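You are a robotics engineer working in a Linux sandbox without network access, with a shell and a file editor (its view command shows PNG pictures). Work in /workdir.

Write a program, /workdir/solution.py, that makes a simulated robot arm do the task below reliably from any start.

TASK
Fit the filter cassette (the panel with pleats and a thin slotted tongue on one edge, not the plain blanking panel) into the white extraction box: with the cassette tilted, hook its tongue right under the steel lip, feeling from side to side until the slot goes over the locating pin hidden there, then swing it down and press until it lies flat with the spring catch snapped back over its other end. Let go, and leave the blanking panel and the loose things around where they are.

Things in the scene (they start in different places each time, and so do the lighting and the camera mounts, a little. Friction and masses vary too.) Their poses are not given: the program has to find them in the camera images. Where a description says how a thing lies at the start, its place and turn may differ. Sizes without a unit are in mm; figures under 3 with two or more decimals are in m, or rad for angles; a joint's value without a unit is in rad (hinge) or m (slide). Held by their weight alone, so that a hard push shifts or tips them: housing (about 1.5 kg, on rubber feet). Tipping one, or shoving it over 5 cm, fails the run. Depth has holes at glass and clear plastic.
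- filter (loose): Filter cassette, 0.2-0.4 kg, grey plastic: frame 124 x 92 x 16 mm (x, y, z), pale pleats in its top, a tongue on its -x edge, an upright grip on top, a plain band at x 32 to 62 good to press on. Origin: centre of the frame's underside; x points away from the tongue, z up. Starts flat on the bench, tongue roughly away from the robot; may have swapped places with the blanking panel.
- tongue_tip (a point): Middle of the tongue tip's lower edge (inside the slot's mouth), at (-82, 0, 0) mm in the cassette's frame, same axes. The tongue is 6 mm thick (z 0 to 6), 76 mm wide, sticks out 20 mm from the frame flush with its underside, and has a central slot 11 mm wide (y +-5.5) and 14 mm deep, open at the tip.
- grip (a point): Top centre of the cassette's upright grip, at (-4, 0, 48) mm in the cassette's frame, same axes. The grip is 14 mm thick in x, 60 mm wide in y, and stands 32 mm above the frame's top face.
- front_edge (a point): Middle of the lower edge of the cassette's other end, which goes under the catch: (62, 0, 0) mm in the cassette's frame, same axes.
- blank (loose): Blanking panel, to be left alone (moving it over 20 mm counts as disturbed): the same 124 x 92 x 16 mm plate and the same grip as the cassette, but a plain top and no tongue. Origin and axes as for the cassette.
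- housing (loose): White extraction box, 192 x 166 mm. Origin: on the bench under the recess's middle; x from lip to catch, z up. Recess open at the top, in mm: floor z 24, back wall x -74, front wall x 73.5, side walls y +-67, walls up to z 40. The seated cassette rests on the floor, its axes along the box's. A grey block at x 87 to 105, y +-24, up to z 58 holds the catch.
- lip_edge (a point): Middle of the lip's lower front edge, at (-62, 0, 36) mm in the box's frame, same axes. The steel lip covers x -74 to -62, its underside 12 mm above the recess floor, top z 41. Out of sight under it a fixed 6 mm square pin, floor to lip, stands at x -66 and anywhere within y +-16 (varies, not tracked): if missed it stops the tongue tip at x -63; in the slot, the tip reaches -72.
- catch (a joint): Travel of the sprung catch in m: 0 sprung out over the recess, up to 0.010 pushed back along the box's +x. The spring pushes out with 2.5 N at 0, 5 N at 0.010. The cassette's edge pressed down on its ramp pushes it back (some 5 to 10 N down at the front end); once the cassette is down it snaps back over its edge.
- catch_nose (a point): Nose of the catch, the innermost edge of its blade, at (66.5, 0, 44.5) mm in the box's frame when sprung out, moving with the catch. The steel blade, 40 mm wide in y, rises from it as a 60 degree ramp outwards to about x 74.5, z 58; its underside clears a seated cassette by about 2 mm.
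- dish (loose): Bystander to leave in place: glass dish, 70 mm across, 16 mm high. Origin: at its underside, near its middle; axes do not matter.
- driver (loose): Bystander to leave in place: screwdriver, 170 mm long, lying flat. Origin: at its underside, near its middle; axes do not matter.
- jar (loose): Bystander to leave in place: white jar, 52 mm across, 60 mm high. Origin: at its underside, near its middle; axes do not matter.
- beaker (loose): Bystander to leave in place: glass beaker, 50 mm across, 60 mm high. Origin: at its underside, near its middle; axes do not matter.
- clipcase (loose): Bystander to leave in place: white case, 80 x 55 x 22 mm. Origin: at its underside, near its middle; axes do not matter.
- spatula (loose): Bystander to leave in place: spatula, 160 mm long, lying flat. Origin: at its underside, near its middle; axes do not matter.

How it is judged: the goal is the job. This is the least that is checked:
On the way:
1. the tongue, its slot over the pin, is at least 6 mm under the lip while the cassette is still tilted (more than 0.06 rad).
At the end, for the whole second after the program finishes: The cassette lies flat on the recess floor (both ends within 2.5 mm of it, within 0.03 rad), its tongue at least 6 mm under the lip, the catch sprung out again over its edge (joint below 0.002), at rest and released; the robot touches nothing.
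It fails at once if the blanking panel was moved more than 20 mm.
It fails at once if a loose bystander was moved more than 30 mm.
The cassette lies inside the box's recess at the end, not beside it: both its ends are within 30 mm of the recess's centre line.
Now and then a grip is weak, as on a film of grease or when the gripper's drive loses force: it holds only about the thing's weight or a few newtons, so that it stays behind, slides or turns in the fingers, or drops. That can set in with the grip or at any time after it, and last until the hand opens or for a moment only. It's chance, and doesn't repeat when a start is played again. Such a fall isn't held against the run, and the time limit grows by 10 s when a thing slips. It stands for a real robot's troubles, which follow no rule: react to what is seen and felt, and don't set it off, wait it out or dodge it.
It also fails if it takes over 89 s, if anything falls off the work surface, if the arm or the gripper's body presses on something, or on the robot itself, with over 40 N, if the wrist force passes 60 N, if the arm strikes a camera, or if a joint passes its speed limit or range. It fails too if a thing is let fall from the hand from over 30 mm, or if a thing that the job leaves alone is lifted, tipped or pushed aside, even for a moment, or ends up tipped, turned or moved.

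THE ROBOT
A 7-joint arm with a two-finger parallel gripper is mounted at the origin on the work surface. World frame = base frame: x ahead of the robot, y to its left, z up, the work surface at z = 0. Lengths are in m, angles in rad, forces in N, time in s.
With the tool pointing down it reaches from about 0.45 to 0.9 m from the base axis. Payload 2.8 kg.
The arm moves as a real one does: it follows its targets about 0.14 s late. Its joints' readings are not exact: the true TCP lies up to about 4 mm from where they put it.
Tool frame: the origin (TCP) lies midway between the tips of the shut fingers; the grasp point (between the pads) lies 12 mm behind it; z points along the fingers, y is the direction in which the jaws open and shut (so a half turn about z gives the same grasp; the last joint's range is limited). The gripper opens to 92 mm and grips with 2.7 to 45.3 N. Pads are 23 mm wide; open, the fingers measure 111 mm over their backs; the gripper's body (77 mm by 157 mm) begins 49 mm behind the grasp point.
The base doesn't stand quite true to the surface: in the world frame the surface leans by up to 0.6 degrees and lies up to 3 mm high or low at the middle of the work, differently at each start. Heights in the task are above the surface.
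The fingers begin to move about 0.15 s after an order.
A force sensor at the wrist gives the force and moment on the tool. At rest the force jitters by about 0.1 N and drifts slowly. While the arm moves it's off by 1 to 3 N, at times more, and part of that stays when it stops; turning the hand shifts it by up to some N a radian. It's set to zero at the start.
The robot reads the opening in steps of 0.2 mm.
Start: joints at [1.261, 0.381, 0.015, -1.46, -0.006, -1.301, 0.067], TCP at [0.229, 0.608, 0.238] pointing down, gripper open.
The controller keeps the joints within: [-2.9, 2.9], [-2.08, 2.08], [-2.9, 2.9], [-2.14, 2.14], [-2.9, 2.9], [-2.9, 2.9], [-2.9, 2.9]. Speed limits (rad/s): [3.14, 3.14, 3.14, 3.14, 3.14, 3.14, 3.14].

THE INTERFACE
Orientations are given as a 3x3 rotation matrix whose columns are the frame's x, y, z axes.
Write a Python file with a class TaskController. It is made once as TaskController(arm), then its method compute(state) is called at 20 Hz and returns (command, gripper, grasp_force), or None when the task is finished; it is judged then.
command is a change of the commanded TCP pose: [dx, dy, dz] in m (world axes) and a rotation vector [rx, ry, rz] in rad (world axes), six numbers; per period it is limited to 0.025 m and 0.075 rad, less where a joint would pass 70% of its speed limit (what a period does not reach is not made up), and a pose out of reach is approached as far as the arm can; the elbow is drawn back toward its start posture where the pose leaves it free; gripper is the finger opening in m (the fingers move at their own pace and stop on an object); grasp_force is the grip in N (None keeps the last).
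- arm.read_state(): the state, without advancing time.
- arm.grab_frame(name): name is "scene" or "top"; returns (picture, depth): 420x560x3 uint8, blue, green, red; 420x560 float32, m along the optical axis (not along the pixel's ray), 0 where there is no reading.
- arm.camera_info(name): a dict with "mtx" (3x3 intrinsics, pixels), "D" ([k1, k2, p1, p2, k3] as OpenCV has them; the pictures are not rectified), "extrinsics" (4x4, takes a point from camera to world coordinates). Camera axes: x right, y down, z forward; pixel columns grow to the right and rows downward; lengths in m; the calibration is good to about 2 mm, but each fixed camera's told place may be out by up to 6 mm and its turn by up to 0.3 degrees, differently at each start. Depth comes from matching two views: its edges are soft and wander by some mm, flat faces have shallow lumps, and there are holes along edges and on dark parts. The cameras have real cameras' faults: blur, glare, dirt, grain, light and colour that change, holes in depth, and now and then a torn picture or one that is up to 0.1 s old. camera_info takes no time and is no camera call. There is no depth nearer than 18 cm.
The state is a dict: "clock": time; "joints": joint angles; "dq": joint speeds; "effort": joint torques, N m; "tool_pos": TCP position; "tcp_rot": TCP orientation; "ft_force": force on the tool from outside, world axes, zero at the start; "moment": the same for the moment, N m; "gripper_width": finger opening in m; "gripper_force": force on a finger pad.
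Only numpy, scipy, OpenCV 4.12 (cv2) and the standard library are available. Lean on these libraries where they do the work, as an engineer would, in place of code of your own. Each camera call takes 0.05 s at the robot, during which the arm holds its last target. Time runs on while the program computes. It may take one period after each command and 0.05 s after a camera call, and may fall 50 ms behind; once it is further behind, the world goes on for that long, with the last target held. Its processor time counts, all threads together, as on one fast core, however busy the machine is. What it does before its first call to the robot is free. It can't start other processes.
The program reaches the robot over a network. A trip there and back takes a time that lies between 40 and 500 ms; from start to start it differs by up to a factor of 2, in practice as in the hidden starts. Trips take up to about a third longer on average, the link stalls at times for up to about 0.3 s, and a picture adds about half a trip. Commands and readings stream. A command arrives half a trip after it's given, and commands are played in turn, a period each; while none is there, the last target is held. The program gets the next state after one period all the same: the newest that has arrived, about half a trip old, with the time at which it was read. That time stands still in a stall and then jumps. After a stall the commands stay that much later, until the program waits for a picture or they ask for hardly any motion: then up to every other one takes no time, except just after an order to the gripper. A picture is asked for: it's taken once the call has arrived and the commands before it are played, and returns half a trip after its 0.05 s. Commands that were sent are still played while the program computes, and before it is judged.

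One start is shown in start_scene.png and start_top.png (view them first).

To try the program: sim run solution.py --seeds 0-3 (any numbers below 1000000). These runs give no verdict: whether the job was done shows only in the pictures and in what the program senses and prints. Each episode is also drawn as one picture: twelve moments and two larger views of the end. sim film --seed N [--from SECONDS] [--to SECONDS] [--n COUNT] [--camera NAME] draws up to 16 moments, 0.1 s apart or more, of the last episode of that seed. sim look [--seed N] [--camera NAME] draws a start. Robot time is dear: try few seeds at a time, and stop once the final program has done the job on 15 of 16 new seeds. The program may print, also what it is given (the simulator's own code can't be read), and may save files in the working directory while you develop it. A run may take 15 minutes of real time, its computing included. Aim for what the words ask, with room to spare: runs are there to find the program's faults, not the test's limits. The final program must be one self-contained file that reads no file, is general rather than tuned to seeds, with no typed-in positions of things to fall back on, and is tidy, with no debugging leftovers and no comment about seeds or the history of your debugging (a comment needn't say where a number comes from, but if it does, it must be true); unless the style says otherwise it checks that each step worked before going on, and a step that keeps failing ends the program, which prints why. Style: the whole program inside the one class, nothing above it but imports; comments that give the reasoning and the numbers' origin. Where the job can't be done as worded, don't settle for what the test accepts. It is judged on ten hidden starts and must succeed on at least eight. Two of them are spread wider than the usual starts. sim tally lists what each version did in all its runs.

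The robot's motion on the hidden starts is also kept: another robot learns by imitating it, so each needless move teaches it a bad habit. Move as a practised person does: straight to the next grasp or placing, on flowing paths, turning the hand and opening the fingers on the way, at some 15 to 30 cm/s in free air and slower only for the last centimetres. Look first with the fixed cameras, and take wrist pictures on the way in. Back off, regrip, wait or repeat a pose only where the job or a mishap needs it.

View /workdir/start_scene.png

View /workdir/start_top.png

```bash
cd /workdir; ls -la; sim --help; sim run --help; sim film --help; sim look --help; nproc; python3 -V; python3 -c "import cv2,scipy,numpy;print(cv2.__version__,scipy.__version__,numpy.__version__)"; python3 -c "import matplotlib"
```

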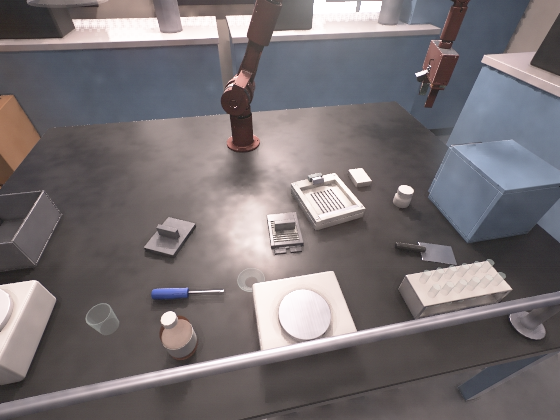

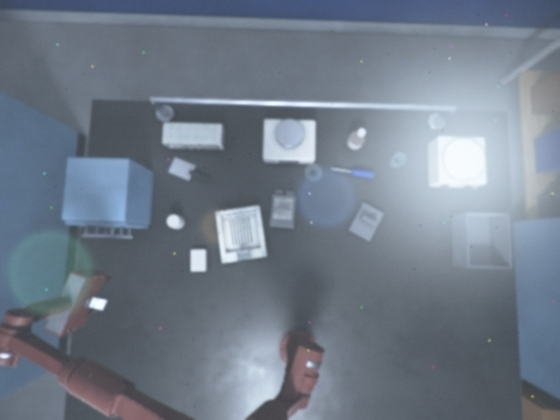

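```text
total 560
drwxr-xr-x  3 agent agent   4096 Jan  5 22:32 .
drwxr-xr-x 23 root  root    4096 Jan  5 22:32 ..
drwxr-xr-x  2 agent agent   4096 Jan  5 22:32 pics
-rw-r--r--  1 agent agent 297450 Jan  1  1970 start_scene.png
-rw-r--r--  1 agent agent 261396 Jan  1  1970 start_top.png
usage: sim [-h] {run,look,film,tally} ...

positional arguments:
  {run,look,film,tally}

options:
  -h, --help            show this help message and exit
usage: sim run [-h] [--seeds SEEDS] [--film] program

positional arguments:
  program

options:
  -h, --help     show this help message and exit
  --seeds SEEDS
  --film
usage: sim film [-h] [--seed SEED] [--from START] [--to STOP] [--n N]
                [--camera CAMERA]

options:
  -h, --help       show this help message and exit
  --seed SEED
  --from START
  --to STOP
  --n N
  --camera CAMERA
usage: sim look [-h] [--seed SEED] [--camera CAMERA]

options:
  -h, --help       show this help message and exit
  --seed SEED
  --camera CAMERA
4
Python 3.13.15
4.12.0 1.16.1 2.3.5
Traceback (most recent call last):
  File "<string>", line 1, in <module>
    import matplotlib
ModuleNotFoundError: No module named 'matplotlib'
```

```bash
cd /workdir; mkdir -p data; cat > grab.py <<'E'
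import numpy as np, pickle, time, os
class TaskController:
    def __init__(s, arm):
        s.arm=arm
    def compute(s, st):
        d={'st':st}
        for n in ('scene','top'):
            d[n+'_info']=s.arm.camera_info(n); d[n]=[]
        for i in range(3):
            for n in ('scene','top'):
                d[n].append(s.arm.grab_frame(n)); print(s.arm.read_state()['clock'],end=' ')
        fn='/workdir/data/g_%d_%d.pkl'%(time.time()*1000,os.getpid())
        pickle.dump(d,open(fn,'wb')); print(fn)
        print(st, d['scene_info'], d['top_info'])
        return None
E
time sim run grab.py --seeds 0-3; ls data pics
```

```text
seed 0: ran (2.23 s)
  peaks (forces smoothed over 0.04 s; joint_speed as a share of its limit): {'wrist_N': 0.01, 'joint_speed': 0.0}
  printed:
    0.1083 0.2667 0.4417 0.5833 0.7167 0.8917 /workdir/data/g_1799188443286_878.pkl
    {'clock': 0.0, 'joints': array([ 1.2607146 ,  0.38089838,  0.01771661, -1.45997933, -0.00307477,
           -1.30087972,  0.06826787]), 'dq': array([-0.00068158, -0.00037624, -0.00037874,  0.00040001,  0.00023182,
            0.00028962,  0.00010032]), 'effort': array([-1.03145560e-01, -2.51370869e+01, -1.11227341e+00,  1.20231623e+01,
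           -5.49596057e-01, -2.68276079e-01,  1.09849817e-02]), 'tool_pos': array([0.22779777, 0.60880606, 0.23824402]), 'tcp_rot': array([[ 3.53286113e-01,  9.35508781e-01, -3.49910017e-03],
           [ 9.35515258e-01, -3.53285029e-01,  9.43737468e-04],
           [-3.53305016e-04, -3.60687094e-03, -9.99993433e-01]]), 'ft_force': array([0., 0., 0.]), 'moment': array([-0.00354998, -0.00229626, -0.00533974]), 'gripper_force': 0.0, 'gripper_width': 0.09163199999999999} {'mtx': array([[287.7,   0. , 279.5],
           [  0. , 287.7, 209.5],
           [  0. ,   0. ,   1. ]]), 'D': array([-0.0076,  0.0103,  0.    ,  0.    ,  0.    ]), 'extrinsics': array([[ 0.22022521,  0.70323548, -0.67598869,  1.05901519],
           [ 0.97539406, -0.15140036,  0.16026341, -0.06294544],
           [ 0.01035798, -0.6946494 , -0.71927389,  0.64528478],
           [ 0.        ,  0.        ,  0.        ,  1.        ]])} {'mtx': array([[304.59333333,   0.        , 287.24666667],
           [  0.        , 304.59333333, 210.52666667],
           [  0.        ,   0.        ,   1.        ]]), 'D': array([0., 0., 0., 0., 0.]), 'extrinsics': array([[-0.00733997, -0.99401991,  0.10895207,  0.39378013],
           [-0.99996675,  0.00768328,  0.00273154,  0.0508366 ],
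           [-0.00355232, -0.10892839, -0.99404325,  1.19655963],
           [ 0.        ,  0.        ,  0.        ,  1.        ]])}
seed 1: ran (2.35 s)
  peaks (forces smoothed over 0.04 s; joint_speed as a share of its limit): {'wrist_N': 0.12, 'joint_speed': 0.0}
  printed:
    0.125 0.3167 0.4917 0.6667 0.85 1.0167 /workdir/data/g_1799188444704_881.pkl
    {'clock': 0.0, 'joints': array([ 1.26323286,  0.383716  ,  0.01767364, -1.46001051, -0.00313102,
           -1.2982852 ,  0.0683291 ]), 'dq': array([ 4.12569090e-03,  7.24861907e-06,  5.21648643e-04,  7.07444762e-04,
           -1.45740649e-03,  2.17379365e-04,  1.92250138e-04]), 'effort': array([-2.25971709e-01, -2.09378299e+01, -1.15545120e+00,  1.20627658e+01,
           -5.30125229e-01, -1.76716471e-01,  1.09280040e-02]), 'tool_pos': array([0.22654083, 0.61015584, 0.2364024 ]), 'tcp_rot': array([[ 3.51018212e-01,  9.36361889e-01, -3.55348868e-03],
           [ 9.36368436e-01, -3.51018065e-01,  6.85407852e-04],
           [-6.05548927e-04, -3.56796527e-03, -9.99993451e-01]]), 'ft_force': array([0., 0., 0.]), 'moment': array([ 0.00526931, -0.01205593,  0.00356687]), 'gripper_force': 0.0, 'gripper_width': 0.09163199999999999} {'mtx': array([[287.7,   0. , 279.5],
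           [  0. , 287.7, 209.5],
           [  0. ,   0. ,   1. ]]), 'D': array([-0.0076,  0.0103,  0.    ,  0.    ,  0.    ]), 'extrinsics': array([[ 0.2678644 ,  0.6642994 , -0.69782159,  1.06667927],
           [ 0.96344374, -0.18094279,  0.19757499, -0.08043614],
           [ 0.00498316, -0.72523515, -0.68848322,  0.60039916],
           [ 0.        ,  0.        ,  0.        ,  1.        ]])} {'mtx': array([[304.59333333,   0.        , 287.24666667],
           [  0.        , 304.59333333, 210.52666667],
           [  0.        ,   0.        ,   1.        ]]), 'D': array([0., 0., 0., 0., 0.]), 'extrinsics': array([[-2.00831992e-02, -9.93705203e-01,  1.10211771e-01,
             3.86136079e-01],
           [-9.99795460e-01,  2.02240739e-02,  1.60383565e-04,
             6.87357148e-02],
           [-2.38830498e-03, -1.10186007e-01, -9.93908114e-01,
             1.21592949e+00],
           [ 0.00000000e+00,  0.00000000e+00,  0.00000000e+00,
             1.00000000e+00]])}
seed 2: ran (2.49 s)
  peaks (forces smoothed over 0.04 s; joint_speed as a share of its limit): {'wrist_N': 0.01, 'joint_speed': 0.0}
  printed:
    0.225 0.4083 0.5917 0.7833 0.9583 1.15 /workdir/data/g_1799188443465_879.pkl
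    {'clock': 0.0, 'joints': array([ 1.26012714,  0.38091856,  0.0177201 , -1.45998083, -0.00585761,
           -1.30080516,  0.06826776]), 'dq': array([ 3.81910557e-04,  5.43406676e-06,  3.77644441e-04, -1.50410756e-04,
           -1.92580173e-04, -1.30352401e-04,  2.07687987e-04]), 'effort': array([-6.51457033e-02, -2.51845838e+01, -1.01733118e+00,  1.20136919e+01,
           -8.32026032e-01, -2.71643922e-01,  6.72263344e-03]), 'tool_pos': array([0.22892708, 0.6084936 , 0.23833551]), 'tcp_rot': array([[ 3.53138817e-01,  9.35570486e-01, -9.17126717e-04],
           [ 9.35570929e-01, -3.53138766e-01,  2.22214672e-04],
           [-1.15975508e-04, -9.36509720e-04, -9.99999555e-01]]), 'ft_force': array([0., 0., 0.]), 'moment': array([ 0.00132706,  0.00692334, -0.00377071]), 'gripper_force': 0.0, 'gripper_width': 0.09163199999999999} {'mtx': array([[287.7,   0. , 279.5],
           [  0. , 287.7, 209.5],
           [  0. ,   0. ,   1. ]]), 'D': array([-0.0076,  0.0103,  0.    ,  0.    ,  0.    ]), 'extrinsics': array([[ 0.20501686,  0.69847631, -0.68563761,  1.07709977],
           [ 0.97872451, -0.15213499,  0.13767088, -0.05755826],
           [-0.00814962, -0.69927519, -0.71480612,  0.62873749],
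           [ 0.        ,  0.        ,  0.        ,  1.        ]])} {'mtx': array([[304.59333333,   0.        , 287.24666667],
           [  0.        , 304.59333333, 210.52666667],
           [  0.        ,   0.        ,   1.        ]]), 'D': array([0., 0., 0., 0., 0.]), 'extrinsics': array([[ 0.0145017 , -0.9931809 ,  0.11567801,  0.3853509 ],
           [-0.99970407, -0.01666138, -0.0177246 ,  0.07656079],
           [ 0.01953109, -0.11538675, -0.99312861,  1.21958585],
           [ 0.        ,  0.        ,  0.        ,  1.        ]])}
seed 3: ran (2.41 s)
  peaks (forces smoothed over 0.04 s; joint_speed as a share of its limit): {'wrist_N': 0.01, 'joint_speed': 0.0}
  printed:
    0.1417 0.3333 0.5167 0.6917 0.875 1.05 /workdir/data/g_1799188444234_884.pkl
    {'clock': 0.0, 'joints': array([ 1.25956656,  0.38370487,  0.01763569, -1.45999354, -0.00580624,
           -1.2982896 ,  0.06787779]), 'dq': array([ 6.57860251e-05,  4.15174083e-04,  1.38323855e-04, -4.17491186e-04,
           -2.91452439e-04,  3.82552793e-04,  1.72446522e-04]), 'effort': array([ 1.93721745e-01, -2.11093535e+01, -8.87348520e-01,  1.20077734e+01,
           -8.16065589e-01, -1.12637660e-02,  4.46002564e-03]), 'tool_pos': array([0.22953538, 0.6091236 , 0.23652019]), 'tcp_rot': array([[ 3.53386762e-01,  9.35476704e-01, -1.06415016e-03],
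           [ 9.35477222e-01, -3.53386991e-01, -2.89870522e-05],
           [-4.03173535e-04, -9.85244596e-04, -9.99999433e-01]]), 'ft_force': array([0., 0., 0.]), 'moment': array([-0.00350695, -0.0048753 , -0.00745518]), 'gripper_force': 0.0, 'gripper_width': 0.09163199999999999} {'mtx': array([[287.7,   0. , 279.5],
           [  0. , 287.7, 209.5],
           [  0. ,   0. ,   1. ]]), 'D': array([-0.0076,  0.0103,  0.    ,  0.    ,  0.    ]), 'extrinsics': array([[ 2.23248961e-01,  7.02379844e-01, -6.75886423e-01,
             1.07116419e+00],
           [ 9.74761332e-01, -1.61219430e-01,  1.54430054e-01,
            -7.04532192e-02],
           [-4.97466855e-04, -6.93304299e-01, -7.20644782e-01,
             6.33309799e-01],
           [ 0.00000000e+00,  0.00000000e+00,  0.00000000e+00,
             1.00000000e+00]])} {'mtx': array([[304.59333333,   0.        , 287.24666667],
           [  0.        , 304.59333333, 210.52666667],
           [  0.        ,   0.        ,   1.        ]]), 'D': array([0., 0., 0., 0., 0.]), 'extrinsics': array([[ 0.02344806, -0.99533665,  0.09356894,  0.38842388],
           [-0.99966666, -0.02233216,  0.01295545,  0.06471625],
           [-0.01080544, -0.09384153, -0.99552851,  1.21770054],
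           [ 0.        ,  0.        ,  0.        ,  1.        ]])}
4 run
data:
g_1799188443286_878.pkl
g_1799188443465_879.pkl
g_1799188444234_884.pkl
g_1799188444704_881.pkl

pics:

real	0m14.345s
user	0m0.041s
sys	0m0.010s
```

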